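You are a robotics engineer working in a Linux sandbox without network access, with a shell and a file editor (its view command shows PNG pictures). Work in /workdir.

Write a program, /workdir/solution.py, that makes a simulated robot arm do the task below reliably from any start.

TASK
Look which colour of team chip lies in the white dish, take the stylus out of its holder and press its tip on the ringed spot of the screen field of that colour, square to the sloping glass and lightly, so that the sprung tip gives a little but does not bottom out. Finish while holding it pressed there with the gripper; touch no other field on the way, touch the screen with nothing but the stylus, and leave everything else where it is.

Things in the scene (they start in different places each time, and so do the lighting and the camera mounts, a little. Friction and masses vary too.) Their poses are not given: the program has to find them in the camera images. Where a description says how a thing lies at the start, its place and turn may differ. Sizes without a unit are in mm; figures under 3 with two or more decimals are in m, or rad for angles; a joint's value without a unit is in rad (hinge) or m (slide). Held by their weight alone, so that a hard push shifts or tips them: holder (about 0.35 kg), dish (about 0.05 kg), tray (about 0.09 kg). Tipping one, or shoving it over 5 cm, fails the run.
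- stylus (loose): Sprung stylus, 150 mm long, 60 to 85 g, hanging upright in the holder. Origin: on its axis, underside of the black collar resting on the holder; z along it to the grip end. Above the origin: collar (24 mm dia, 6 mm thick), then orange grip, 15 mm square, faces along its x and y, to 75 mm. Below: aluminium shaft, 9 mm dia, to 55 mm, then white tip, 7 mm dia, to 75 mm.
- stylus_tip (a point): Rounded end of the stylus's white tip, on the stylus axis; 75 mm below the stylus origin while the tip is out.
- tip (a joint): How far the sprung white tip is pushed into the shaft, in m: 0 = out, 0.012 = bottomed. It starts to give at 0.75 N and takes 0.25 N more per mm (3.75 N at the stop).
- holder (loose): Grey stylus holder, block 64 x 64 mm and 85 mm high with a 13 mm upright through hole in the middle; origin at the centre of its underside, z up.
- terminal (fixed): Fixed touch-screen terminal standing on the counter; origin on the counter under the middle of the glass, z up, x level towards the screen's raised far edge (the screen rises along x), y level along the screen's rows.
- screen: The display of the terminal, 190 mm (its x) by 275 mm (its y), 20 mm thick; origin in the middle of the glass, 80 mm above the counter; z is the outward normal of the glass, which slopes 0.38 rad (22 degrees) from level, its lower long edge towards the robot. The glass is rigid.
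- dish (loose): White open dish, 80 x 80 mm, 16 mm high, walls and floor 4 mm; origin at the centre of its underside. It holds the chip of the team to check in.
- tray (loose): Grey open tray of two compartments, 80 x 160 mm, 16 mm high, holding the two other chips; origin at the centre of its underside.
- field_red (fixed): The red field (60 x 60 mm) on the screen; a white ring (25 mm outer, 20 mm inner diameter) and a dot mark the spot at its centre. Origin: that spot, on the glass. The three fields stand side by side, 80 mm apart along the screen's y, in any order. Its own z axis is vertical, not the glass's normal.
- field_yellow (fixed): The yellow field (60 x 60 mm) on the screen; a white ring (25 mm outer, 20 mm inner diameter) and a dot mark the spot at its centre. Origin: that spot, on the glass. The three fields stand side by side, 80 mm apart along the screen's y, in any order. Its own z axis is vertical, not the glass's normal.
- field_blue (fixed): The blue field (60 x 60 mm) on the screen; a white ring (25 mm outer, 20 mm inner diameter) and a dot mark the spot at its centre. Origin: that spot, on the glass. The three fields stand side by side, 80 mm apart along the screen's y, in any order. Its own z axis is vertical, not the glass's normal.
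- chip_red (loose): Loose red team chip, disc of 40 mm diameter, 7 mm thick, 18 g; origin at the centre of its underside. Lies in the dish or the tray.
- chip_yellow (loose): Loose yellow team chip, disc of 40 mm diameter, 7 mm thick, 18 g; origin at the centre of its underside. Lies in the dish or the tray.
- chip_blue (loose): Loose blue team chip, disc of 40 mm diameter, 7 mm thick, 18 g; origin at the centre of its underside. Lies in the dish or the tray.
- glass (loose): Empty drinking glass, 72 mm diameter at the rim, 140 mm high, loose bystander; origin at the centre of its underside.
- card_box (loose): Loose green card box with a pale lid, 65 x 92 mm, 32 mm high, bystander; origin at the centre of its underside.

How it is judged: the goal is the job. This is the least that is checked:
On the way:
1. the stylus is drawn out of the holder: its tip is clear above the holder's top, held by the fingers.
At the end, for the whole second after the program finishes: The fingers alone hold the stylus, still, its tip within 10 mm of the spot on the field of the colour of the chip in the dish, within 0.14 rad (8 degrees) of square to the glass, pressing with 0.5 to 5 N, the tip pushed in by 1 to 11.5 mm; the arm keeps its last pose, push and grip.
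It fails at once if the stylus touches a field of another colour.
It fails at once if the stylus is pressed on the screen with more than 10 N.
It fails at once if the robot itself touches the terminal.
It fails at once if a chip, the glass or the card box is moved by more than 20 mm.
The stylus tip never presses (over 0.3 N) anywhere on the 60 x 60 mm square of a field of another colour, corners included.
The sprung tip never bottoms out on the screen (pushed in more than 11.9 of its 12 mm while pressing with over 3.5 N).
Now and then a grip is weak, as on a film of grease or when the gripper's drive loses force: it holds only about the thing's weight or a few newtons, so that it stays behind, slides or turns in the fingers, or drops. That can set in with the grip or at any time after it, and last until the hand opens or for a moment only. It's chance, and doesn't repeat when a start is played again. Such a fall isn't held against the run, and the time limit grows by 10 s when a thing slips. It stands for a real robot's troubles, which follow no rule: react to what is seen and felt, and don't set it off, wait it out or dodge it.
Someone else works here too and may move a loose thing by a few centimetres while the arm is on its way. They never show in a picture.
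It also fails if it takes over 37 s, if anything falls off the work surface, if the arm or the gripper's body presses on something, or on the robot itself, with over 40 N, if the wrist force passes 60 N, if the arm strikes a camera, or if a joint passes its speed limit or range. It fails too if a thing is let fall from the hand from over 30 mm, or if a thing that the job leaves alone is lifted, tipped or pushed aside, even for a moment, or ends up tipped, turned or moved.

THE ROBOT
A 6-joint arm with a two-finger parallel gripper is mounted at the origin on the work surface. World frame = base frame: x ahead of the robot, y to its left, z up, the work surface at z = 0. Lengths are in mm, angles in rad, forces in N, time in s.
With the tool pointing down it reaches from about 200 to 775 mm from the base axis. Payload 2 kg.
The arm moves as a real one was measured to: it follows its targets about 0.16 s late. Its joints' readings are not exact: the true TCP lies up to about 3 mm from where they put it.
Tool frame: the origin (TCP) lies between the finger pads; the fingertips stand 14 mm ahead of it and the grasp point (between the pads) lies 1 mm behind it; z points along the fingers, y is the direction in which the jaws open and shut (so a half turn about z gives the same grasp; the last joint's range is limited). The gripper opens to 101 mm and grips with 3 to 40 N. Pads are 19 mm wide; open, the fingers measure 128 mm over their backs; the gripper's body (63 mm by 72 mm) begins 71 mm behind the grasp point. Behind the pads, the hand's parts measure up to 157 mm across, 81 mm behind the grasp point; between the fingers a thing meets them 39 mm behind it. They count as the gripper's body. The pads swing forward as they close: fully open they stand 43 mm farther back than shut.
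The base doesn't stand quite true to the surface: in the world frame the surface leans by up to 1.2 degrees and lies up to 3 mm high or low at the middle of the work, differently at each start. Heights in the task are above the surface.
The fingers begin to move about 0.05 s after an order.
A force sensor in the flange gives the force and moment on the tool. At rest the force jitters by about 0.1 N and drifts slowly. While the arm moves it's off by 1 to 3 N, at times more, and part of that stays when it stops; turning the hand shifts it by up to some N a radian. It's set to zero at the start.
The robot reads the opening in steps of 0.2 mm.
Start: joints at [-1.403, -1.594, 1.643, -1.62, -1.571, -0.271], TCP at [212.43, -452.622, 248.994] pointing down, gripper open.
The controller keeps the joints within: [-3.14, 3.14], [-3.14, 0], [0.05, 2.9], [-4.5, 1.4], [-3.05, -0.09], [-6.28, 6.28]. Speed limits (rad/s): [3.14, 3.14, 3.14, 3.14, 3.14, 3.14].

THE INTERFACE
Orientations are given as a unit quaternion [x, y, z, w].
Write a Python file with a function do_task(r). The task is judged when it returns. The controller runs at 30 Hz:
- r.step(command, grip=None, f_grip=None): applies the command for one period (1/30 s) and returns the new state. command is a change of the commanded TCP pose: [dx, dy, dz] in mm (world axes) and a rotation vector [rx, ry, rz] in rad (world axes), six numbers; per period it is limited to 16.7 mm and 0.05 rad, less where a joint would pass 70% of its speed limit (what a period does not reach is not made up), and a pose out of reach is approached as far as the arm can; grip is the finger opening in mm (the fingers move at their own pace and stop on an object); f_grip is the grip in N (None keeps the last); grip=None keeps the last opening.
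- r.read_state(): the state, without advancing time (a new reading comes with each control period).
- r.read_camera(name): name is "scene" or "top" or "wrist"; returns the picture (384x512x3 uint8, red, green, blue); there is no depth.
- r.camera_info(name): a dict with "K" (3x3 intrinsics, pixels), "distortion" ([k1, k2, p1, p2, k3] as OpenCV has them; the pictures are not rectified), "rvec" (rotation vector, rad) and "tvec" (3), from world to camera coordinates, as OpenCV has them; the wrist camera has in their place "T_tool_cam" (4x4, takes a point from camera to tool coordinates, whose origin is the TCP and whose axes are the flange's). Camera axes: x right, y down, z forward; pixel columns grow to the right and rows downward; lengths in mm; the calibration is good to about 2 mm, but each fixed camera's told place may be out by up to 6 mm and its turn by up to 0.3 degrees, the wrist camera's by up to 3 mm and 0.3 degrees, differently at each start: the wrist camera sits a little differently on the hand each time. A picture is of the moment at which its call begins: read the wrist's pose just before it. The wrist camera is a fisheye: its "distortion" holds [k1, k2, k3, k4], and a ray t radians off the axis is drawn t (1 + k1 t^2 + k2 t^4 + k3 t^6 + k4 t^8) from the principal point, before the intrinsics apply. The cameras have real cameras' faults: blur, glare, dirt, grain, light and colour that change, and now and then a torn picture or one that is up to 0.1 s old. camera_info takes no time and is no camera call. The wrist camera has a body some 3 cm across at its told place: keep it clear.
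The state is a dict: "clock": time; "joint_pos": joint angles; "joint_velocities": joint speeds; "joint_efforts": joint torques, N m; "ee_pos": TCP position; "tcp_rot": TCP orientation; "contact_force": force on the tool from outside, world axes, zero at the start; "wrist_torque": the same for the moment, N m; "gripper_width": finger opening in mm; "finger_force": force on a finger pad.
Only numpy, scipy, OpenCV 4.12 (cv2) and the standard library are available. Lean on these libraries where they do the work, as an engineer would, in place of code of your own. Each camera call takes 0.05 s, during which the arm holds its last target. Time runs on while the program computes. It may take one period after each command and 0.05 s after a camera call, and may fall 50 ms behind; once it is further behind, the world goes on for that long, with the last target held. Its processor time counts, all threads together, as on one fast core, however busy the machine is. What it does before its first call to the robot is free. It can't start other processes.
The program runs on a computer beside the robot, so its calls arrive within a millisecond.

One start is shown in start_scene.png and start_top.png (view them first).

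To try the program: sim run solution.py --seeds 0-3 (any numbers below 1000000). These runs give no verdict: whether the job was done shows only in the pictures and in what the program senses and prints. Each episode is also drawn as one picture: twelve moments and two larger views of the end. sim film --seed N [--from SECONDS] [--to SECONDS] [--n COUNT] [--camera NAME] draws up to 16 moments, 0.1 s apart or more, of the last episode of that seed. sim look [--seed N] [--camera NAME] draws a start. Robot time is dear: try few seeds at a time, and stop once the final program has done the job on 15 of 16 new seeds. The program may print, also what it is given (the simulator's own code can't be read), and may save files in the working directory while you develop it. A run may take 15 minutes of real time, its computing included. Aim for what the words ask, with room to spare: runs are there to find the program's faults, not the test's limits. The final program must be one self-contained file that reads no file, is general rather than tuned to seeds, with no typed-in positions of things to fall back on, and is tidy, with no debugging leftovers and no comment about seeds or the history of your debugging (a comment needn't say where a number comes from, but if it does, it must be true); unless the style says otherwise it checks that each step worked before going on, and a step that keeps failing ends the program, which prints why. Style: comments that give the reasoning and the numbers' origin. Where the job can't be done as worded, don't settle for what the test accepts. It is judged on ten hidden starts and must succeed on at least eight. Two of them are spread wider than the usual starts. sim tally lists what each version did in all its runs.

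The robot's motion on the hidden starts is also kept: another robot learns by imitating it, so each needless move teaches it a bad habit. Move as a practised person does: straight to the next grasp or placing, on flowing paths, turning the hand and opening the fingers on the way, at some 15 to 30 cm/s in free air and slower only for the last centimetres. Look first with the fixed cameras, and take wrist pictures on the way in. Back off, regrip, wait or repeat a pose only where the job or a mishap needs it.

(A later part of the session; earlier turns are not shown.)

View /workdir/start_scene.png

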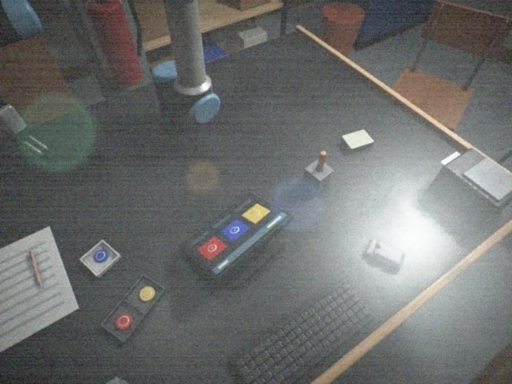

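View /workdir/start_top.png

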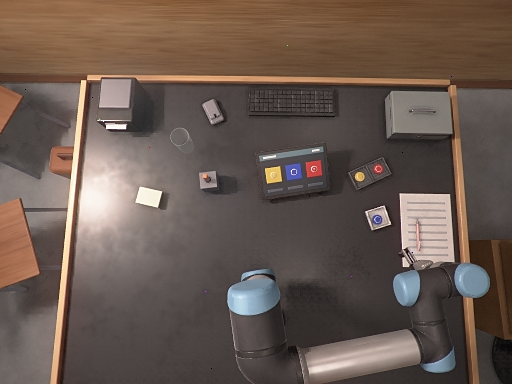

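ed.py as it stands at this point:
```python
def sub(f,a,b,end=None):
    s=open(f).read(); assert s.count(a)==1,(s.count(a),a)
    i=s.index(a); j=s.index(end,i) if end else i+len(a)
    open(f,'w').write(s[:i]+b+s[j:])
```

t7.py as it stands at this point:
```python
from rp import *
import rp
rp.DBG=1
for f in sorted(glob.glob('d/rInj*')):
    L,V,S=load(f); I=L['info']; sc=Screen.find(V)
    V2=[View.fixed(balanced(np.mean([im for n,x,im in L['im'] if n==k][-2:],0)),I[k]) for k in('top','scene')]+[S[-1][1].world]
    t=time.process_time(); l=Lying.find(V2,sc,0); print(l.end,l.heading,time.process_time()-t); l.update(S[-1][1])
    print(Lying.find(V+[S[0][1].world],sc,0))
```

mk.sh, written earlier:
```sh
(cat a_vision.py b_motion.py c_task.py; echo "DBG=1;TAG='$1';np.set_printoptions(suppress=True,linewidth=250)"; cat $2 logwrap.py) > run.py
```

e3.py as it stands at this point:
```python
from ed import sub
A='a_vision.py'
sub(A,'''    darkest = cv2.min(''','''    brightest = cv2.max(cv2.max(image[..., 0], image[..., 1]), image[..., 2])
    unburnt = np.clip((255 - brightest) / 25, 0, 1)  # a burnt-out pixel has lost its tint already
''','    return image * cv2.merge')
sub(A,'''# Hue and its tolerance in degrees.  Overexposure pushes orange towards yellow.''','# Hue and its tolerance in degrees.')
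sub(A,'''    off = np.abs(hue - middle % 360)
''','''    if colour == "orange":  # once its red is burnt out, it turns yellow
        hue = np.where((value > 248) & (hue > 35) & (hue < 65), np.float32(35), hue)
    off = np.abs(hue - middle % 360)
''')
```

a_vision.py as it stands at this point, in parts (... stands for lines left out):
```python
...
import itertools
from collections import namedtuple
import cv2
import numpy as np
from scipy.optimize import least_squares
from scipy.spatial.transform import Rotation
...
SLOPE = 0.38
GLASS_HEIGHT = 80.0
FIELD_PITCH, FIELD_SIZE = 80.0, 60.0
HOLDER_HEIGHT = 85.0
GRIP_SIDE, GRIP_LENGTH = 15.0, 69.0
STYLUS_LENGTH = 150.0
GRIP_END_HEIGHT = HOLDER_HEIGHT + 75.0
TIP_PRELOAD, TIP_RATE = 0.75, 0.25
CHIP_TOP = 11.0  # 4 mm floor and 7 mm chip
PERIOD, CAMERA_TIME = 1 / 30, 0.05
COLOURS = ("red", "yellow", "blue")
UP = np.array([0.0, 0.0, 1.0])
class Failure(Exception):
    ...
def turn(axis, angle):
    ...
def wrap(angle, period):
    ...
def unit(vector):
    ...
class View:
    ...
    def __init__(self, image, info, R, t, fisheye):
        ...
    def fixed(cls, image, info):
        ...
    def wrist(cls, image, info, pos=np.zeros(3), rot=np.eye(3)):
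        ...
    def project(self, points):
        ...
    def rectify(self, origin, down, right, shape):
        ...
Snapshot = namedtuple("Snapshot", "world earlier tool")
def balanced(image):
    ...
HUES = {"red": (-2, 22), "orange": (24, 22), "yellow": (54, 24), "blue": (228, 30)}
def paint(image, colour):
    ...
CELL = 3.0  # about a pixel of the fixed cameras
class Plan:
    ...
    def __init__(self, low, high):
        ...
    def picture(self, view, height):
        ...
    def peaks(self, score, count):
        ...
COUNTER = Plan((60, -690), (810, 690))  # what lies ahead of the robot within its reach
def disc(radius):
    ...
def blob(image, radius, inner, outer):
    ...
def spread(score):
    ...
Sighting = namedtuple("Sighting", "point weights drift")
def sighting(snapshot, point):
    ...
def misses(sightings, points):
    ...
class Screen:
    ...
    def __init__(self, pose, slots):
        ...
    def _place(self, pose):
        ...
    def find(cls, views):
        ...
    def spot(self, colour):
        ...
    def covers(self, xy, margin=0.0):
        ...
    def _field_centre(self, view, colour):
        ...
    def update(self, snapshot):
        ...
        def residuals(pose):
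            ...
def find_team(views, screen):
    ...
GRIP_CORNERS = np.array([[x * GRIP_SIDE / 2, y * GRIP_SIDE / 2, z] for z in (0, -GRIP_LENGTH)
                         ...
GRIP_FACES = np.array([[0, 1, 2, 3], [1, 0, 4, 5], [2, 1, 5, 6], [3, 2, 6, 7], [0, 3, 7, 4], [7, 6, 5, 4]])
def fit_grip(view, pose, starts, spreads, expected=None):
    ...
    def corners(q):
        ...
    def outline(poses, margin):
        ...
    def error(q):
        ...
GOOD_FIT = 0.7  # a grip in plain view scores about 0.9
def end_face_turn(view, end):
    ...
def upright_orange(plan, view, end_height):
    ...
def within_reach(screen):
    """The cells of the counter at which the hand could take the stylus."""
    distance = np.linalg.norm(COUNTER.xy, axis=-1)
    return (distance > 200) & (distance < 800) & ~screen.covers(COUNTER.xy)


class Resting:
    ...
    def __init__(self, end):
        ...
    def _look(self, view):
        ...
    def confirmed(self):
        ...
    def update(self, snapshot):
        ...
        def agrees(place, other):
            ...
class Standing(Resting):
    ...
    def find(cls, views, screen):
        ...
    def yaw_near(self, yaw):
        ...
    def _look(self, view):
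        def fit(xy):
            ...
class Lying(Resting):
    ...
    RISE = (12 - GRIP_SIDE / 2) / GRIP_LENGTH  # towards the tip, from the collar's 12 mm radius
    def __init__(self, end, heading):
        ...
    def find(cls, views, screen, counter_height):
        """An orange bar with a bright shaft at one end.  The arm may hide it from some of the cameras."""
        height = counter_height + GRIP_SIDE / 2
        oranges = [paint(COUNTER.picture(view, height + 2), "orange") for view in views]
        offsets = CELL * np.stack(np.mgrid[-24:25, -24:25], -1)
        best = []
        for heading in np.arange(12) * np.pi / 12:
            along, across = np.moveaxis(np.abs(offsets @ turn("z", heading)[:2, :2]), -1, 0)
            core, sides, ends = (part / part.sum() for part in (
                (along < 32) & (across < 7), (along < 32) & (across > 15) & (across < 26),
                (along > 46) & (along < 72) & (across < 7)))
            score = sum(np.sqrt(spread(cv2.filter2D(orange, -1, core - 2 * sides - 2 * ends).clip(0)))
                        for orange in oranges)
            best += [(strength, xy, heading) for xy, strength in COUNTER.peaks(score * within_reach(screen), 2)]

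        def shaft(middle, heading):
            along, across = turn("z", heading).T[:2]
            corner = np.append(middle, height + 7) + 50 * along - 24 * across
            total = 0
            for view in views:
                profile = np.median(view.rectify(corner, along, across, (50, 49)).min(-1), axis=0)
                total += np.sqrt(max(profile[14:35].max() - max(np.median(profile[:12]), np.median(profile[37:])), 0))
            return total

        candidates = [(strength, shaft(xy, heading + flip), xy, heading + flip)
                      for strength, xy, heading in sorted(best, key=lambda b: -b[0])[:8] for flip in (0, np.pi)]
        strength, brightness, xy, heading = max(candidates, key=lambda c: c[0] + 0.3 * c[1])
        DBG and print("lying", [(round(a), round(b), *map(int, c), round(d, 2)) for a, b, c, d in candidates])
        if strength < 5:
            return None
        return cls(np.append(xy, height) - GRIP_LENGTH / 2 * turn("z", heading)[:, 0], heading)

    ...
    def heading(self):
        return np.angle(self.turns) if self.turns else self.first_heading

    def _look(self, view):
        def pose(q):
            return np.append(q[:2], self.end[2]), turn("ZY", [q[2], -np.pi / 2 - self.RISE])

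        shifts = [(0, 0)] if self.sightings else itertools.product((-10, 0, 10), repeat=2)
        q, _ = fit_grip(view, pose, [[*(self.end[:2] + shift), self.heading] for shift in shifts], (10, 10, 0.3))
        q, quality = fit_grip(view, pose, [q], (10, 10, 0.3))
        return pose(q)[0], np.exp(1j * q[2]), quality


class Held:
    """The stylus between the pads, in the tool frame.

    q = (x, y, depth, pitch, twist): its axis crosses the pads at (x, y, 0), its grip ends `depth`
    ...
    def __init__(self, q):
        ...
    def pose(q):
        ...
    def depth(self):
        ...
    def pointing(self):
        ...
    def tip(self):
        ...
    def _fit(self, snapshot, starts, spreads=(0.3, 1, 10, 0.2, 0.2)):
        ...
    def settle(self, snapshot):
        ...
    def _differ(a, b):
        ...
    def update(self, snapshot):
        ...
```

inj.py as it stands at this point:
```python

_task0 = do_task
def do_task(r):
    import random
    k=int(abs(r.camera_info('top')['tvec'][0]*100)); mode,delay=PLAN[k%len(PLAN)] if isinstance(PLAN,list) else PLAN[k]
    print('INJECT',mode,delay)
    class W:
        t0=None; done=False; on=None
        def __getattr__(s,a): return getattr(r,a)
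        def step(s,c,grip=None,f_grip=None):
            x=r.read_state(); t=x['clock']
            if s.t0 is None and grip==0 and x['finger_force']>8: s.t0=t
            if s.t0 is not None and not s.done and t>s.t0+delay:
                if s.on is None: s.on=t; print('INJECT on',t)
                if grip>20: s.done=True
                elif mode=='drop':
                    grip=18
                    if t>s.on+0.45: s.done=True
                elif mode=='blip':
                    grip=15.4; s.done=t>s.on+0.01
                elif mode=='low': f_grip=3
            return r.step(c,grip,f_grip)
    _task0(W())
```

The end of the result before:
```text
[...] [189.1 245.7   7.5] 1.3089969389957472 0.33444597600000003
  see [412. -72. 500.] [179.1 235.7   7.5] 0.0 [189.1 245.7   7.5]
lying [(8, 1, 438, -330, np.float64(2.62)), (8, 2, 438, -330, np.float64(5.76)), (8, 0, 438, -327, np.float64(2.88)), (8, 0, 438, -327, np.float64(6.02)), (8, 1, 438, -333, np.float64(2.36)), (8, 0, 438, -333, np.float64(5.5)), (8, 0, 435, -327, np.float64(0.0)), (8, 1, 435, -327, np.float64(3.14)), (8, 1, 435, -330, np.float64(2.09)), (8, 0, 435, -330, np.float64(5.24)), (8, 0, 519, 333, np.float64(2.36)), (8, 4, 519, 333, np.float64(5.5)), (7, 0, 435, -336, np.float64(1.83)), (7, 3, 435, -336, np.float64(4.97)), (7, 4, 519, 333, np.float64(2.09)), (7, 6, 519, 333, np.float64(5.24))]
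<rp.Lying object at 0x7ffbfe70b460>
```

```bash
cd /workdir; cat > e5.py <<'E'
from ed import sub
A='a_vision.py'
sub(A,'''        """An orange bar with''','''        """An orange bar with a bright shaft at one end, in whichever camera the arm does not hide it from."""
        height = counter_height + GRIP_SIDE / 2
        offsets = CELL * np.stack(np.mgrid[-20:21, -20:21], -1)
        allowed = within_reach(screen)

        def shaft(view, middle, heading):
            along, across = turn("z", heading).T[:2]
            strip = view.rectify(np.append(middle, height + 7) + 48 * along - 24 * across, along, across, (50, 49))
            strip = strip.min(-1)
            return max(np.median(strip[:, 12:37].max(1) - np.maximum(strip[:, :6].mean(1), strip[:, -6:].mean(1))), 0)

        candidates = []
        for view in views:
            orange = paint(COUNTER.picture(view, height + 2), "orange")
            for heading in np.arange(12) * np.pi / 12:
                along, across = np.moveaxis(offsets @ turn("z", heading)[:2, :2], -1, 0)
                line = abs(across) < 7
                front, back, sides, ends = (cv2.filter2D(orange, -1, part / part.sum()) for part in (
                    line & (abs(along - 25) < 7), line & (abs(along + 25) < 7),
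                    (abs(along) < 32) & (abs(abs(across) - 21) < 5), line & (abs(abs(along) - 53) < 6)))
                (xy, bar), = COUNTER.peaks((np.minimum(front, back) - sides - ends) * allowed, 1)
                candidates += [(np.sqrt(max(bar, 0) * shaft(view, xy, h)), xy, h) for h in (heading, heading + np.pi)]
        strength, xy, heading = max(candidates, key=lambda candidate: candidate[0])
        DBG and print("lying", [(round(a), *map(int, c), round(float(d), 2)) for a, c, d in sorted(candidates, key=lambda c: -c[0])[:7]])
        if strength < 28:
            return None
''','        return cls(np.append(xy, height) - GRIP')
sub(A,'turn("ZY", [q[2], -np.pi / 2 - self.RISE])','turn("ZYZ", [q[2], -np.pi / 2 - self.RISE, q[3]])')
sub(A,'''        shifts = [(0, 0)] if''','''        shifts = [(0, 0)] if self.sightings else itertools.product((-10, 0, 10), repeat=2)
        spreads = (10, 10, 0.3, 0.3)
        q, _ = fit_grip(view, pose, [[*(self.end[:2] + shift), self.heading, 0] for shift in shifts], spreads)
        q, quality = fit_grip(view, pose, [q], spreads)
''','        return pose(q)[0], np.exp')
sub(A,'''    return (distance > 200) &''','''    return (distance > 200) &''')
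E
python3 e5.py; python3 t7.py
```

```text
lying [(91, 537, 246, 1.31), (65, 537, 249, 1.31), (3, 537, 249, 4.45), (3, 345, -345, 5.24), (3, 489, -270, 5.76), (3, 342, -339, 2.62), (3, 432, 24, 0.79)]
[528.1 212.7   7.5] 1.3089969389957472 0.9925050629999999
  see [590. 204. 449.] [529.8 213.4   7.5] 0.87 [528.1 212.7   7.5]
lying [(23, 426, 552, 4.97), (15, 426, 558, 5.5), (8, 426, 555, 5.76), (8, 528, 459, 3.93), (3, 339, -339, 2.62), (3, 339, -336, 2.88), (2, 528, 459, 1.31)]
None
lying [(121, 408, -144, 0.0), (68, 402, -138, 0.0), (11, 105, -237, 5.5), (9, 402, -138, 2.62), (9, 60, -219, 0.0), (9, 498, -582, 4.71), (8, 471, -555, 2.88)]
[ 373.5 -144.     7.5] 0.0 0.9982203489999999
  see [557. -98. 446.] [ 373.7 -141.3    7.5] 0.99 [ 373.5 -144.     7.5]
lying [(14, 363, 333, 5.76), (12, 360, 339, 4.97), (10, 483, -570, 2.36), (9, 498, -588, 4.71), (9, 498, -582, 4.97), (8, 480, -561, 2.62), (6, 489, -576, 2.09)]
None
lying [(70, 297, -240, 0.52), (12, 297, -240, 3.67), (9, 297, -240, 3.4), (6, 444, -486, 2.09), (5, 300, -237, 3.93), (4, 297, -240, 0.0), (4, 381, 678, 4.97)]
[ 267.1 -257.2    7.5] 0.5235987755982988 0.9898425400000006
  see [526. -95. 397.] [ 257.1 -267.2    7.5] 0.0 [ 267.1 -257.2    7.5]
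lying [(21, 372, 390, 4.97), (19, 600, 165, 1.05), (18, 600, 165, 4.19), (16, 384, 372, 5.5), (15, 591, 153, 3.93), (15, 603, 174, 1.31), (8, 384, 372, 5.76)]
None
lying [(109, 195, 285, 1.31), (64, 207, 276, 1.31), (26, 207, 276, 1.05), (14, 195, 285, 4.45), (8, 195, 285, 4.19), (7, 195, 285, 4.71), (4, 363, -6, 5.5)]
[186.1 251.7   7.5] 1.3089969389957472 1.0006124600000001
  see [412. -72. 500.] [176.1 241.7   7.5] 0.0 [186.1 251.7   7.5]
lying [(14, 516, 336, 5.5), (12, 513, 342, 5.76), (10, 519, 333, 2.09), (9, 522, 330, 4.97), (9, 204, -612, 1.31), (9, 516, 336, 2.36), (8, 570, 381, 4.71)]
None
```

```bash
cd /workdir; sed -i 's/if strength < 28:/if strength < 35:  # a fallen stylus scores over 60, other things under 30/' a_vision.py
python3 - <<'E'
from ed import sub
sub('inj.py',"    class W:","""    if mode=='putback':
        old=Job.press
        def press(self):
            old(self); Job.press=old; raise WeakGrip('forced')
        Job.press=press
    class W:""")
sub('inj.py',"                elif mode=='low'","                elif mode=='stay': grip=16\n                elif mode=='low'")
E
(echo "PLAN={811:('drop',1.7),2555:('drop',2.1),36:('drop',2.9),2524:('drop',1.4),3556:('stay',0.3),2882:('putback',99)}"; cat inj.py) > i.py; sh mk.sh Inj2 i.py; sim run run.py --seeds 12-17 > i.log; grep -vE " see |  held " i.log
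```

```text
seed 12: ran (26.07 s, 0.99 s of it while the program computed)
  peaks (forces smoothed over 0.04 s; joint_speed as a share of its limit): {'wrist_N': 2.71, 'joint_speed': 0.31}
  printed:
    INJECT drop 1.7
    stylus strength 73 10
    yellow [477. -48.  80.] [570. 255. 160.]
    grip 5.2 14.527999999999999 19.380817115306854 [572.  254.1 133.5] [-0.6 -0.2  1.4]
      settle [ 0.1   0.   27.01  0.    0.  ] [-0.31 -0.29 26.38  0.   -0.  ] 0.96
    INJECT on 6.8667
    The stylus has slipped in the fingers.
    Looking for the stylus: the fingers are empty.
    lying [(97, 198, 285, 1.31), (67, 207, 273, 1.31), (54, 198, 285, 1.05), (22, 207, 273, 1.05), (13, 198, 285, 4.45), (12, 198, 285, 4.19), (6, 198, 285, 4.71)]
    lean 0.4 [189.07074294 251.67555899   9.83712092] 1.3089969389957472
    grip 16.175 12.938999999999998 17.707291442197857 [190.9 275.   22.4] [ 0.4 -0.7  3.2]
      settle [-35.28   0.    -5.53   1.24   0.  ] [-35.5   -0.76  -5.91   1.23  -0.15] 0.9
    The stylus has slipped in the fingers.
    [ 0.4  0.4 -0.1  0.5  0.4  0.  -0.4 -0.2  0.4  0.6  0.2 -0.3 -0.2 -0.3  0.1  0.2  0.1 -0.1 -0.4  0.1  0.2 -0.2 -0.2 -0.3 -0.2 -0.9  0.4  0.7  0.9  0.6  1.2  1.5  1.7]
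    force 2.81 depth 7.8 True
    force 1.43 depth 5.4 True
    force 2.44 depth 7.5 True
    log /workdir/d/rInj2_811_5146.pkl end 24.7083
seed 13: ran (31.69 s, 1.97 s of it while the program computed)
  peaks (forces smoothed over 0.04 s; joint_speed as a share of its limit): {'wrist_N': 2.94, 'joint_speed': 0.39}
  printed:
    INJECT drop 2.1
    stylus strength 40 8
    yellow [ 635.52493046 -194.31124081   80.        ] [462. 240. 160.]
    grip 5.4583 14.527999999999999 19.17109966278076 [457.3 233.2 133. ] [ 2.9 -2.6  1.4]
      settle [ 0.02  0.   27.1   0.    0.  ] [ 0.44  1.43 26.87 -0.    0.05] 0.97
    INJECT on 7.525
    The stylus has slipped in the fingers.
    Looking for the stylus: the fingers are empty.
    lying [(102, 453, -147, 1.05), (81, 453, -144, 1.05), (17, 453, -147, 4.19), (17, 453, -147, 3.93), (16, 483, -567, 2.36), (9, 474, -555, 2.88), (8, 477, -561, 2.62)]
    lean 0.7 [ 435.75       -176.87787643    8.79092218] 1.0471975511965976
    grip 15.3833 13.620000000000001 18.517661084279098 [ 450.  -152.2   22.5] [ 2.3 -4.   1.3]
      settle [-19.98   0.    11.74   0.94   0.  ] [-19.71   1.09  11.57   0.94  -0.3 ] 0.93
    The stylus has slipped in the fingers.
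    Looking for the stylus: the fingers are empty.
    lying [(118, 456, -144, 1.05), (84, 453, -144, 1.05), (76, 462, -141, 1.05), (45, 462, -141, 4.19), (27, 462, -141, 3.93), (17, 462, -141, 1.31), (8, 432, -480, 5.5)]
    lean 0.7 [ 438.75       -173.87787643    7.95227435] 1.0471975511965976
    grip 22.7417 13.847 18.423547446727753 [ 451.1 -152.4   21.6] [ 3.1 -3.4  1.3]
      settle [-19.98   0.    11.76   0.94   0.  ] [-19.65   1.22  11.58   0.94  -0.29] 0.93
    The stylus has slipped in the fingers.
    [-0.2  0.7  0.  -0.4 -0.4  0.4  0.2  0.1  0.3  0.2  0.2 -0.2 -0.5 -0.2  0.1  0.2 -0.   0.3  0.6  0.1  0.3 -0.3 -0.2 -0.5 -0.3 -0.5 -0.1 -0.1  0.3 -0.3 -0.4 -0.4  0.8  0.8  1.2  1.5]
    force 1.4 depth 9.5 True
    force 2.35 depth 11.7 True
    log /workdir/d/rInj2_2555_5142.pkl end 30.3417
seed 14: ran (25.56 s, 1.04 s of it while the program computed)
  peaks (forces smoothed over 0.04 s; joint_speed as a share of its limit): {'wrist_N': 2.88, 'joint_speed': 0.48}
  printed:
    INJECT drop 2.9
    stylus strength 70 11
    blue [ 560.66605221 -109.02506392   80.        ] [462. 285. 160.]
    grip 5.625 14.527999999999999 18.76634806394577 [464.7 278.6 131.5] [0.9 0.  1.5]
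      settle [-0.11  0.   26.47  0.    0.  ] [ 0.16  0.5  25.4  -0.    0.01] 0.97
    INJECT on 8.525
    Looking for the stylus: the fingers are empty.
    lying [(67, 309, -252, 0.52), (65, 309, -252, 0.79), (14, 312, -255, 3.67), (14, 312, -255, 3.93), (13, 309, -252, 3.93), (11, 309, -252, 3.67), (8, 315, -252, 3.4)]
    lean 0.7 [ 279.12212357 -269.25          8.28387585] 0.5235987755982988
    grip 17.9167 18.841 18.229659015123616 [ 306.  -258.6   20.3] [0.4 1.1 3.2]
      settle [-20.     0.    11.74   0.94   0.  ] [-19.76   1.    11.87   0.94  -0.45] 0.92
    The stylus has slipped in the fingers.
    [-0.4 -0.4  0.3 -0.1 -0.  -0.3 -0.2 -0.1  0.1  0.   0.1  0.6  0.  -0.  -0.3  0.1  0.   0.2  0.3 -0.2  0.4 -0.2  0.4  0.  -0.3  0.9  0.8  1.2  0.9  1.   1.4]
    force 2.37 depth 6.1 True
    log /workdir/d/rInj2_36_4947.pkl end 24.2
seed 15: ran (32.17 s, 2.08 s of it while the program computed)
  peaks (forces smoothed over 0.04 s; joint_speed as a share of its limit): {'wrist_N': 1.92, 'joint_speed': 0.33}
  printed:
    INJECT drop 1.4
    stylus strength 67 7
    red [555.17735854 -26.85390817  80.        ] [507. 420. 160.]
    grip 6.35 14.301 21.284512281417847 [509.4 417.3 139.6] [-2.3 -0.2  1.4]
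      settle [-0.2   0.   26.56  0.    0.  ] [-0.07 -2.92 25.7  -0.    0.  ] 0.91
    INJECT on 7.6833
    The stylus has slipped in the fingers.
    Looking for the stylus: the fingers are empty.
    lying [(90, 540, 243, 1.31), (77, 540, 243, 1.05), (71, 540, 246, 1.31), (56, 540, 246, 1.05), (10, 486, -261, 2.09), (6, 492, -267, 5.76), (5, 426, 69, 1.83)]
    lean 0.7 [531.07074294 209.67555899  10.18275219] 1.3089969389957472
    grip 16.45 13.620000000000001 19.163038520200644 [533.4 233.9  24.6] [-3.2 -2.1  1.3]
      settle [-19.85   0.    11.84   0.94   0.  ] [-17.33  -2.09  12.34   0.94  -0.2 ] 0.74
    Looking for the stylus: the fingers are empty.
    lying [(74, 531, 243, 1.31), (73, 537, 246, 1.31), (68, 531, 243, 1.05), (60, 537, 246, 1.05), (12, 531, 243, 1.57), (5, 531, 243, 4.71), (3, 537, 246, 3.93)]
    lean 0.7 [522.07074294 209.67555899  10.18275219] 1.3089969389957472
    grip 23.85 13.620000000000001 19.11363559163874 [528.8 236.   24.3] [-3.  -2.3  0.6]
      settle [-19.86   0.    11.83   0.94   0.  ] [-17.09  -2.03  12.22   0.94  -0.2 ] 0.75
    The stylus has slipped in the fingers.
    [-0.1 -0.5  0.  -0.5  0.1  0.4 -0.  -0.1 -0.   0.1  0.  -0.4  0.  -0.3 -0.3 -0.2  0.1 -0.1  0.   0.4  0.4  0.   0.2 -0.2  0.1 -0.1  0.6  0.6  0.9  1.4  1.6]
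    force 2.09 depth 6.4 True
    log /workdir/d/rInj2_2524_5022.pkl end 30.7833
seed 16: ran (16.62 s, 0.07 s of it while the program computed)
  peaks (forces smoothed over 0.04 s; joint_speed as a share of its limit): {'wrist_N': 2.19, 'joint_speed': 0.3}
  printed:
    INJECT stay 0.3
    stylus strength 59 11
    red [ 503.51380757 -102.35363978   80.        ] [537. 375. 160.]
    grip 5.85 14.527999999999999 18.48815828561783 [537.5 373.4 135. ] [1.7 0.5 1.4]
      settle [-0.01  0.   26.97  0.    0.  ] [-0.06 -0.59 26.01 -0.01 -0.  ] 0.95
    INJECT on 6.0833
    The stylus has slipped in the fingers.
    Gripping anew: the stylus stays behind in the holder.
    The stylus has slipped in the fingers.
    grip 9.4333 14.527999999999999 18.1819286942482 [538.2 374.6 135. ] [ 1.2 -0.   1.6]
      settle [ 0.19  0.   27.26  0.    0.  ] [-0.04 -0.62 26.19 -0.01 -0.  ] 0.96
    [ 0.2  0.7  0.2  0.6  0.2  0.5  0.3  0.   0.1  0.  -0.1  0.3 -0.1  0.2  0.1 -0.4 -0.3 -0.1  0.2 -0.1 -0.2 -0.1  0.1 -0.4 -0.2 -0.2 -0.1 -0.1  0.1 -0.2 -0.  -0.2 -0.1  0.2  0.3  0.   0.7  0.8  0.7  1.7  2.3]
    force 2.33 depth 9.2 True
    log /workdir/d/rInj2_3556_5243.pkl end 15.3167
seed 17: ran (23.52 s, 0.06 s of it while the program computed)
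  peaks (forces smoothed over 0.04 s; joint_speed as a share of its limit): {'wrist_N': 2.78, 'joint_speed': 0.25}
  printed:
    INJECT putback 99
    stylus strength 43 10
    red [558. -49.  80.] [486. 255. 160.]
    grip 5.1917 14.527999999999999 18.928793370723724 [492.4 245.5 136.1] [-1.7 -1.7  2.2]
      settle [ 0.05  0.   27.16  0.    0.  ] [-0.74 -0.8  27.47  0.   -0.01] 0.95
    [ 0.1  0.5 -0.4  0.2 -0.4 -0.1  0.1 -0.   0.  -0.3 -0.3  0.  -0.3 -0.3 -0.2  0.3  0.1  0.1 -0.1  0.2 -0.2  0.2 -0.1  0.3  0.7 -0.2  0.1  0.1  0.1  0.4 -0.5 -0.2 -0.2 -0.4  0.3  0.5  1.2  1.3  2.1]
    force 2.66 depth 11.5 True
    Gripping anew: forced.
    grip 17.075 14.527999999999999 18.156016767024994 [491.8 244.1 136.4] [-1.5 -1.1  2.3]
      settle [ 0.22  0.   26.92  0.    0.  ] [ 0.64 -0.75 27.01  0.    0.03] 0.95
    [-0.5 -0.2  0.2  0.2  0.2 -0.1 -0.2 -0.2 -0.   0.5  0.5  0.1  0.3  0.   0.1  0.3 -0.2 -0.2 -0.2  0.3 -0.6  0.3  0.  -0.1 -0.1  0.2  0.1  0.1 -0.3 -0.5 -0.7  0.1 -0.6  0.1  0.7  0.7  1.1  1.3  1.7]
    force 2.15 depth 11.4 True
    log /workdir/d/rInj2_2882_5027.pkl end 22.225
seed 12 drawn, picture: /workdir/pics/film_38_12.png
seed 13 drawn, picture: /workdir/pics/film_38_13.png
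seed 14 drawn, picture: /workdir/pics/film_38_14.png
seed 15 drawn, picture: /workdir/pics/film_38_15.png
seed 16 drawn, picture: /workdir/pics/film_38_16.png
seed 17 drawn, picture: /workdir/pics/film_38_17.png
6 run
```

```bash
cd /workdir; awk '/^seed 13: /,/^seed 14: /' i.log | sed -n '/lean/,$p' | cut -c1-130; awk '/^seed 15: /,/^seed 16: /' i.log | sed -n '/lean/,/Looking/p' | cut -c1-130 | head -40; python3 - <<'E'
import pickle,cv2,numpy as np
rows=[]
for f,ts in (('811_5146',(15,16.2,17,19,25)),('2555_5142',(14.7,15.4,15.9,23.5,31)),('36_4947',(17,18,19,21,25)),('2524_5022',(15.5,16.5,17,24.6,31))):
    L=pickle.load(open(f'd/rInj2_{f}.pkl','rb')); W=[(x['clock'],im) for n,x,im in L['im'] if n=='wrist']
    rows.append(np.hstack([cv2.resize(min(W,key=lambda w:abs(w[0]-t))[1][80:260,205:335,::-1],None,fx=2.4,fy=2.4,interpolation=2) for t in ts]))
cv2.imwrite('d/z.png',np.vstack(rows))
E
sim film --seed 13 --from 14.5 --to 16.7 --n 8 --camera scene
```

View /workdir/d/z.png

View /workdir/pics/film_38_14.png

```text
    lean 0.7 [ 435.75       -176.87787643    8.79092218] 1.0471975511965976
      see [ 523. -108.  450.] [ 436.7 -175.3    8.8] 0.99 [ 435.8 -176.9    8.8]
      see [ 490. -125.  434.] [ 436.2 -174.6    8.8] 0.88 [ 437.1 -176.4    8.8]
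      see [ 459. -145.  415.] [ 436.2 -170.7    8.8] 0.4 [ 436.9 -176.1    8.8]
      see [ 435. -162.  398.] [ 436.3 -175.4    8.8] 0.99 [ 436.9 -176.1    8.8]
      see [ 424. -171.  388.] [ 436.1 -174.7    8.7] 0.98 [ 436.8 -176.2    8.7]
      see [ 421. -173.  386.] [ 436.7 -175.6    8.7] 1.0 [ 436.6 -175.7    8.7]
      see [ 421. -173.  386.] [ 436.6 -175.8    8.7] 1.0 [ 436.6 -175.7    8.7]
      see [ 421. -173.  385.] [ 436.6 -175.7    8.7] 1.0 [ 436.6 -175.7    8.7]
      see [ 421. -173.  376.] [ 436.7 -175.5    8.7] 1.0 [ 436.6 -175.7    8.7]
      see [ 421. -173.  352.] [ 436.7 -175.3    8.7] 1.0 [ 436.6 -175.7    8.7]
      see [ 422. -173.  325.] [ 436.6 -175.7    8.8] 1.0 [ 436.6 -175.6    8.8]
      see [ 422. -172.  298.] [ 436.7 -175.7    8.8] 1.0 [ 436.6 -175.6    8.8]
      see [ 422. -172.  275.] [ 436.6 -175.7    8.8] 0.99 [ 436.7 -175.6    8.8]
      see [ 422. -172.  269.] [ 436.8 -175.7    8.8] 0.99 [ 436.7 -175.7    8.8]
      see [ 422. -172.  266.] [ 437.  -175.8    8.9] 0.99 [ 436.7 -175.7    8.9]
      see [ 422. -172.  256.] [ 436.7 -175.8    8.9] 0.99 [ 436.7 -175.7    8.9]
      see [ 422. -172.  234.] [ 437.  -175.8    8.9] 0.99 [ 436.7 -175.7    8.9]
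    grip 15.3833 13.620000000000001 18.517661084279098 [ 450.  -152.2   22.5] [ 2.3 -4.   1.3]
      settle [-19.98   0.    11.74   0.94   0.  ] [-19.71   1.09  11.57   0.94  -0.3 ] 0.93
    15.63 z 23 w 15.0 f 1.3 [ 630.3 -198.8   81.1] 45  held [-0.01  0.28  0.06  0.01  0.05] 0.94
    15.85 z 34 w 11.6 f 0.0 [ 630.1 -198.8   80.9] 48  held [-0.03  0.02  0.88 -0.19  0.04] 0.93
      held [  0.08   2.13 -22.44  -0.68   0.05] 0.83
    The stylus has slipped in the fingers.
    Looking for the stylus: the fingers are empty.
    lying [(118, 456, -144, 1.05), (84, 453, -144, 1.05), (76, 462, -141, 1.05), (45, 462, -141, 4.19), (27, 462, -141, 3.93), (17
    lean 0.7 [ 438.75       -173.87787643    7.95227435] 1.0471975511965976
      see [ 422. -172.  325.] [ 437.9 -175.9    8. ] 0.99 [ 438.8 -173.9    8. ]
      see [ 423. -171.  338.] [ 438.  -175.7    8. ] 0.99 [ 437.9 -175.9    8. ]
      see [ 423. -171.  359.] [ 437.8 -175.4    8. ] 0.99 [ 437.9 -175.8    8. ]
      see [ 424. -170.  375.] [ 438.1 -175.4    8. ] 0.99 [ 437.9 -175.7    8. ]
      see [ 424. -170.  383.] [ 437.8 -175.8    7.9] 1.0 [ 437.9 -175.6    7.9]
      see [ 424. -170.  385.] [ 437.7 -175.9    8. ] 1.0 [ 437.9 -175.7    8. ]
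      see [ 424. -170.  384.] [ 437.8 -176.     8. ] 1.0 [ 437.9 -175.7    8. ]
      see [ 424. -170.  375.] [ 437.7 -175.8    8. ] 1.0 [ 437.8 -175.8    8. ]
      see [ 424. -171.  352.] [ 437.6 -175.9    8. ] 1.0 [ 437.8 -175.8    8. ]
      see [ 424. -171.  325.] [ 437.1 -176.5    8. ] 1.0 [ 437.8 -175.8    8. ]
      see [ 424. -172.  297.] [ 438.  -175.9    8. ] 0.99 [ 437.8 -175.8    8. ]
      see [ 423. -172.  274.] [ 438. -176.    8.] 0.99 [ 437.8 -175.8    8. ]
      see [ 423. -172.  268.] [ 438.  -176.1    8. ] 0.99 [ 437.8 -175.9    8. ]
      see [ 423. -172.  265.] [ 438.2 -176.     8.1] 0.99 [ 437.8 -175.9    8.1]
      see [ 423. -172.  255.] [ 437.6 -176.2    8.1] 0.99 [ 437.9 -175.9    8.1]
      see [ 423. -172.  233.] [ 438.2 -176.1    8.1] 0.99 [ 437.9 -175.9    8.1]
    grip 22.7417 13.847 18.423547446727753 [ 451.1 -152.4   21.6] [ 3.1 -3.4  1.3]
      settle [-19.98   0.    11.76   0.94   0.  ] [-19.65   1.22  11.58   0.94  -0.29] 0.93
    22.99 z 22 w 13.8 f 18.1 [ 630.  -198.8   80.8] 54  held [ 0.01  0.01 -0.03 -0.    0.  ] 0.94
    23.21 z 33 w 13.8 f 18.1 [ 629.9 -198.7   80.7] 57  held [ 0.01 -0.01 -0.04 -0.01 -0.  ] 0.94
    23.43 z 70 w 13.8 f 18.1 [ 629.9 -198.7   80.8] 60  held [ 0.04  0.04 -1.02 -0.08  0.06] 0.94
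      held [ 0.01 -0.07 -1.86 -0.12  0.06] 0.93
    The stylus has slipped in the fingers.
    23.73 z 145 w 12.3 f 41.5 [ 629.9 -198.7   80.8] 63  held [ 0.    0.01 -2.63 -0.16  0.08] 0.92
    23.94 z 205 w 12.3 f 41.5 [ 629.9 -198.7   80.8] 66  held [ 0.03 -0.02 -2.48 -0.15  0.09] 0.91
    24.16 z 249 w 12.3 f 41.5 [ 629.9 -198.7   80.8] 69  held [ 0.03  0.05 -2.65 -0.16  0.09] 0.91
    24.38 z 267 w 12.3 f 41.5 [ 629.8 -198.6   80.8] 72  held [ 0.05  0.14 -2.9  -0.18  0.1 ] 0.9
    24.59 z 271 w 12.3 f 41.5 [ 629.8 -198.6   80.8] 75  held [ 0.09  0.28 -3.84 -0.2   0.12] 0.89
    24.81 z 272 w 12.3 f 41.5 [ 629.9 -198.6   80.8] 78  held [ 0.11  0.19 -3.75 -0.2   0.12] 0.88
    25.02 z 274 w 12.3 f 41.5 [ 629.9 -198.6   80.8] 81  held [ 0.13  0.09 -3.45 -0.19  0.13] 0.89
    25.24 z 275 w 12.3 f 41.5 [ 630.  -198.6   80.8] 84  held [ 0.17  0.01 -3.33 -0.18  0.13] 0.89
    25.46 z 277 w 12.3 f 41.5 [ 630.1 -198.6   80.8] 87  held [ 0.27  0.02 -3.17 -0.19  0.15] 0.86
    25.68 z 279 w 12.3 f 41.5 [ 630.2 -198.6   80.8] 90  held [ 0.36  0.23 -3.04 -0.2   0.21] 0.81
    25.89 z 280 w 12.3 f 41.5 [ 630.3 -198.6   80.7] 93  held [ 0.45  0.32 -2.53 -0.19  0.23] 0.79
    26.11 z 282 w 12.3 f 41.5 [ 630.5 -198.7   80.6] 96  held [ 0.46  0.47 -1.88 -0.16  0.28] 0.8
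    26.93 z 284 w 12.3 f 41.5 [ 630.6 -198.7   80.6] 99  held [ 0.48  0.67 -1.37 -0.14  0.36] 0.79
    27.11 z 281 w 12.3 f 41.5 [ 630.8 -198.8   80.4] 102  held [ 0.51  0.74 -1.32 -0.14  0.37] 0.79
    27.29 z 271 w 12.3 f 41.5 [ 631.  -198.8   80.3] 105  held [ 0.55  0.72 -1.33 -0.14  0.37] 0.78
    27.48 z 252 w 12.3 f 41.5 [ 631.1 -198.9   80.2] 108  held [ 0.57  0.69 -1.27 -0.14  0.36] 0.77
    27.66 z 234 w 12.3 f 41.5 [ 631.2 -198.9   80.2] 111  held [ 0.61  0.76 -1.25 -0.14  0.38] 0.77
    [-0.2  0.7  0.  -0.4 -0.4  0.4  0.2  0.1  0.3  0.2  0.2 -0.2 -0.5 -0.2  0.1  0.2 -0.   0.3  0.6  0.1  0.3 -0.3 -0.2 -0.5 -0.3 
    29.34 z 194 w 12.3 f 41.6 [ 631.2 -198.9   80.1] 114  held [ 0.64  0.86 -1.26 -0.13  0.39] 0.78
    force 1.4 depth 9.5 True
    30.09 z 191 w 12.3 f 41.7 [ 631.4 -199.    80. ] 117  held [ 0.66  0.83 -1.25 -0.13  0.39] 0.77
    force 2.35 depth 11.7 True
    log /workdir/d/rInj2_2555_5142.pkl end 30.3417
seed 14: ran (25.56 s, 1.04 s of it while the program computed)
    lean 0.7 [531.07074294 209.67555899  10.18275219] 1.3089969389957472
      see [534. 228. 424.] [524.3 211.   10.2] 0.89 [531.1 209.7  10.2]
      see [527. 225. 414.] [523.7 210.1  10.2] 0.89 [523.1 210.1  10.2]
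      see [521. 219. 403.] [523.1 208.9  10.2] 0.87 [522.9 209.7  10.2]
      see [518. 214. 393.] [525.4 209.6  10.1] 0.84 [522.5 209.2  10.1]
      see [516. 210. 388.] [523.  208.1  10.2] 0.8 [523.2 209.3  10.2]
      see [516. 210. 387.] [523.2 208.1  10.1] 0.82 [522.9 208.7  10.1]
      see [516. 210. 387.] [523.2 208.1  10.1] 0.82 [522.9 208.5  10.1]
      see [515. 210. 377.] [523.1 208.3  10.1] 0.81 [523.  208.4  10.1]
      see [514. 210. 354.] [522.9 207.9  10.1] 0.82 [523.  208.4  10.1]
      see [512. 210. 327.] [523.7 208.7  10.1] 0.8 [523.  208.4  10.1]
      see [510. 210. 299.] [523.9 208.8  10.1] 0.78 [523.1 208.4  10.1]
      see [509. 210. 276.] [524.1 208.9  10.3] 0.79 [523.2 208.5  10.3]
      see [508. 210. 271.] [523.9 209.   10.4] 0.82 [523.3 208.5  10.4]
      see [508. 210. 267.] [524.3 208.9  10.6] 0.85 [523.4 208.6  10.6]
      see [508. 210. 257.] [524.2 208.7  10.8] 0.89 [523.6 208.7  10.8]
      see [508. 210. 235.] [524.2 208.2  11. ] 0.89 [523.7 208.7  11. ]
    grip 16.45 13.620000000000001 19.163038520200644 [533.4 233.9  24.6] [-3.2 -2.1  1.3]
      settle [-19.85   0.    11.84   0.94   0.  ] [-17.33  -2.09  12.34   0.94  -0.2 ] 0.74
    16.70 z 25 w 14.8 f 2.3 [552.4 -26.8  79.2] 22  held [-0.03 -0.46 -0.17 -0.04 -0.03] 0.83
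    16.92 z 36 w 13.4 f 0.2 [552.4 -26.8  79.2] 22  held [-0.04 -0.8   1.01 -0.25 -0.02] 0.83
      held [-0.02 -3.19  7.79 -0.04 -0.  ] 0.49
    Looking for the stylus: the fingers are empty.
    lean 0.7 [522.07074294 209.67555899  10.18275219] 1.3089969389957472
      see [509. 210. 327.] [518.6 211.3  10.2] 0.81 [522.1 209.7  10.2]
      see [508. 210. 340.] [518.4 211.1  10.2] 0.81 [518.6 211.3  10.2]
      see [508. 210. 361.] [518.1 210.7  10.2] 0.81 [518.5 211.2  10.2]
      see [507. 210. 378.] [518.  210.5  10.2] 0.79 [518.4 211.1  10.2]
      see [507. 210. 385.] [517.9 210.4  10.2] 0.8 [518.3 211.   10.2]
      see [507. 210. 387.] [517.9 210.4  10.2] 0.8 [518.3 210.9  10.2]
      see [507. 210. 387.] [517.9 210.4  10.2] 0.8 [518.2 210.8  10.2]
      see [507. 210. 377.] [517.8 210.5  10.2] 0.8 [518.1 210.7  10.2]
      see [506. 211. 354.] [518.1 210.7  10.2] 0.8 [518.1 210.7  10.2]
      see [505. 211. 327.] [517.9 210.4  10.2] 0.83 [518.1 210.7  10.2]
      see [505. 212. 299.] [518.5 211.4  10.2] 0.79 [518.1 210.6  10.2]
      see [504. 213. 276.] [518.  210.6  10.2] 0.84 [518.1 210.7  10.2]
      see [503. 213. 271.] [519.  211.4  10.3] 0.82 [518.1 210.7  10.3]
      see [503. 213. 267.] [519.1 211.4  10.4] 0.84 [518.2 210.8  10.4]
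      see [503. 213. 257.] [519.  211.2  10.6] 0.9 [518.3 210.8  10.6]
      see [503. 213. 235.] [519.6 211.5  10.7] 0.84 [518.4 210.9  10.7]
picture: /workdir/pics/part_0_13.png
```

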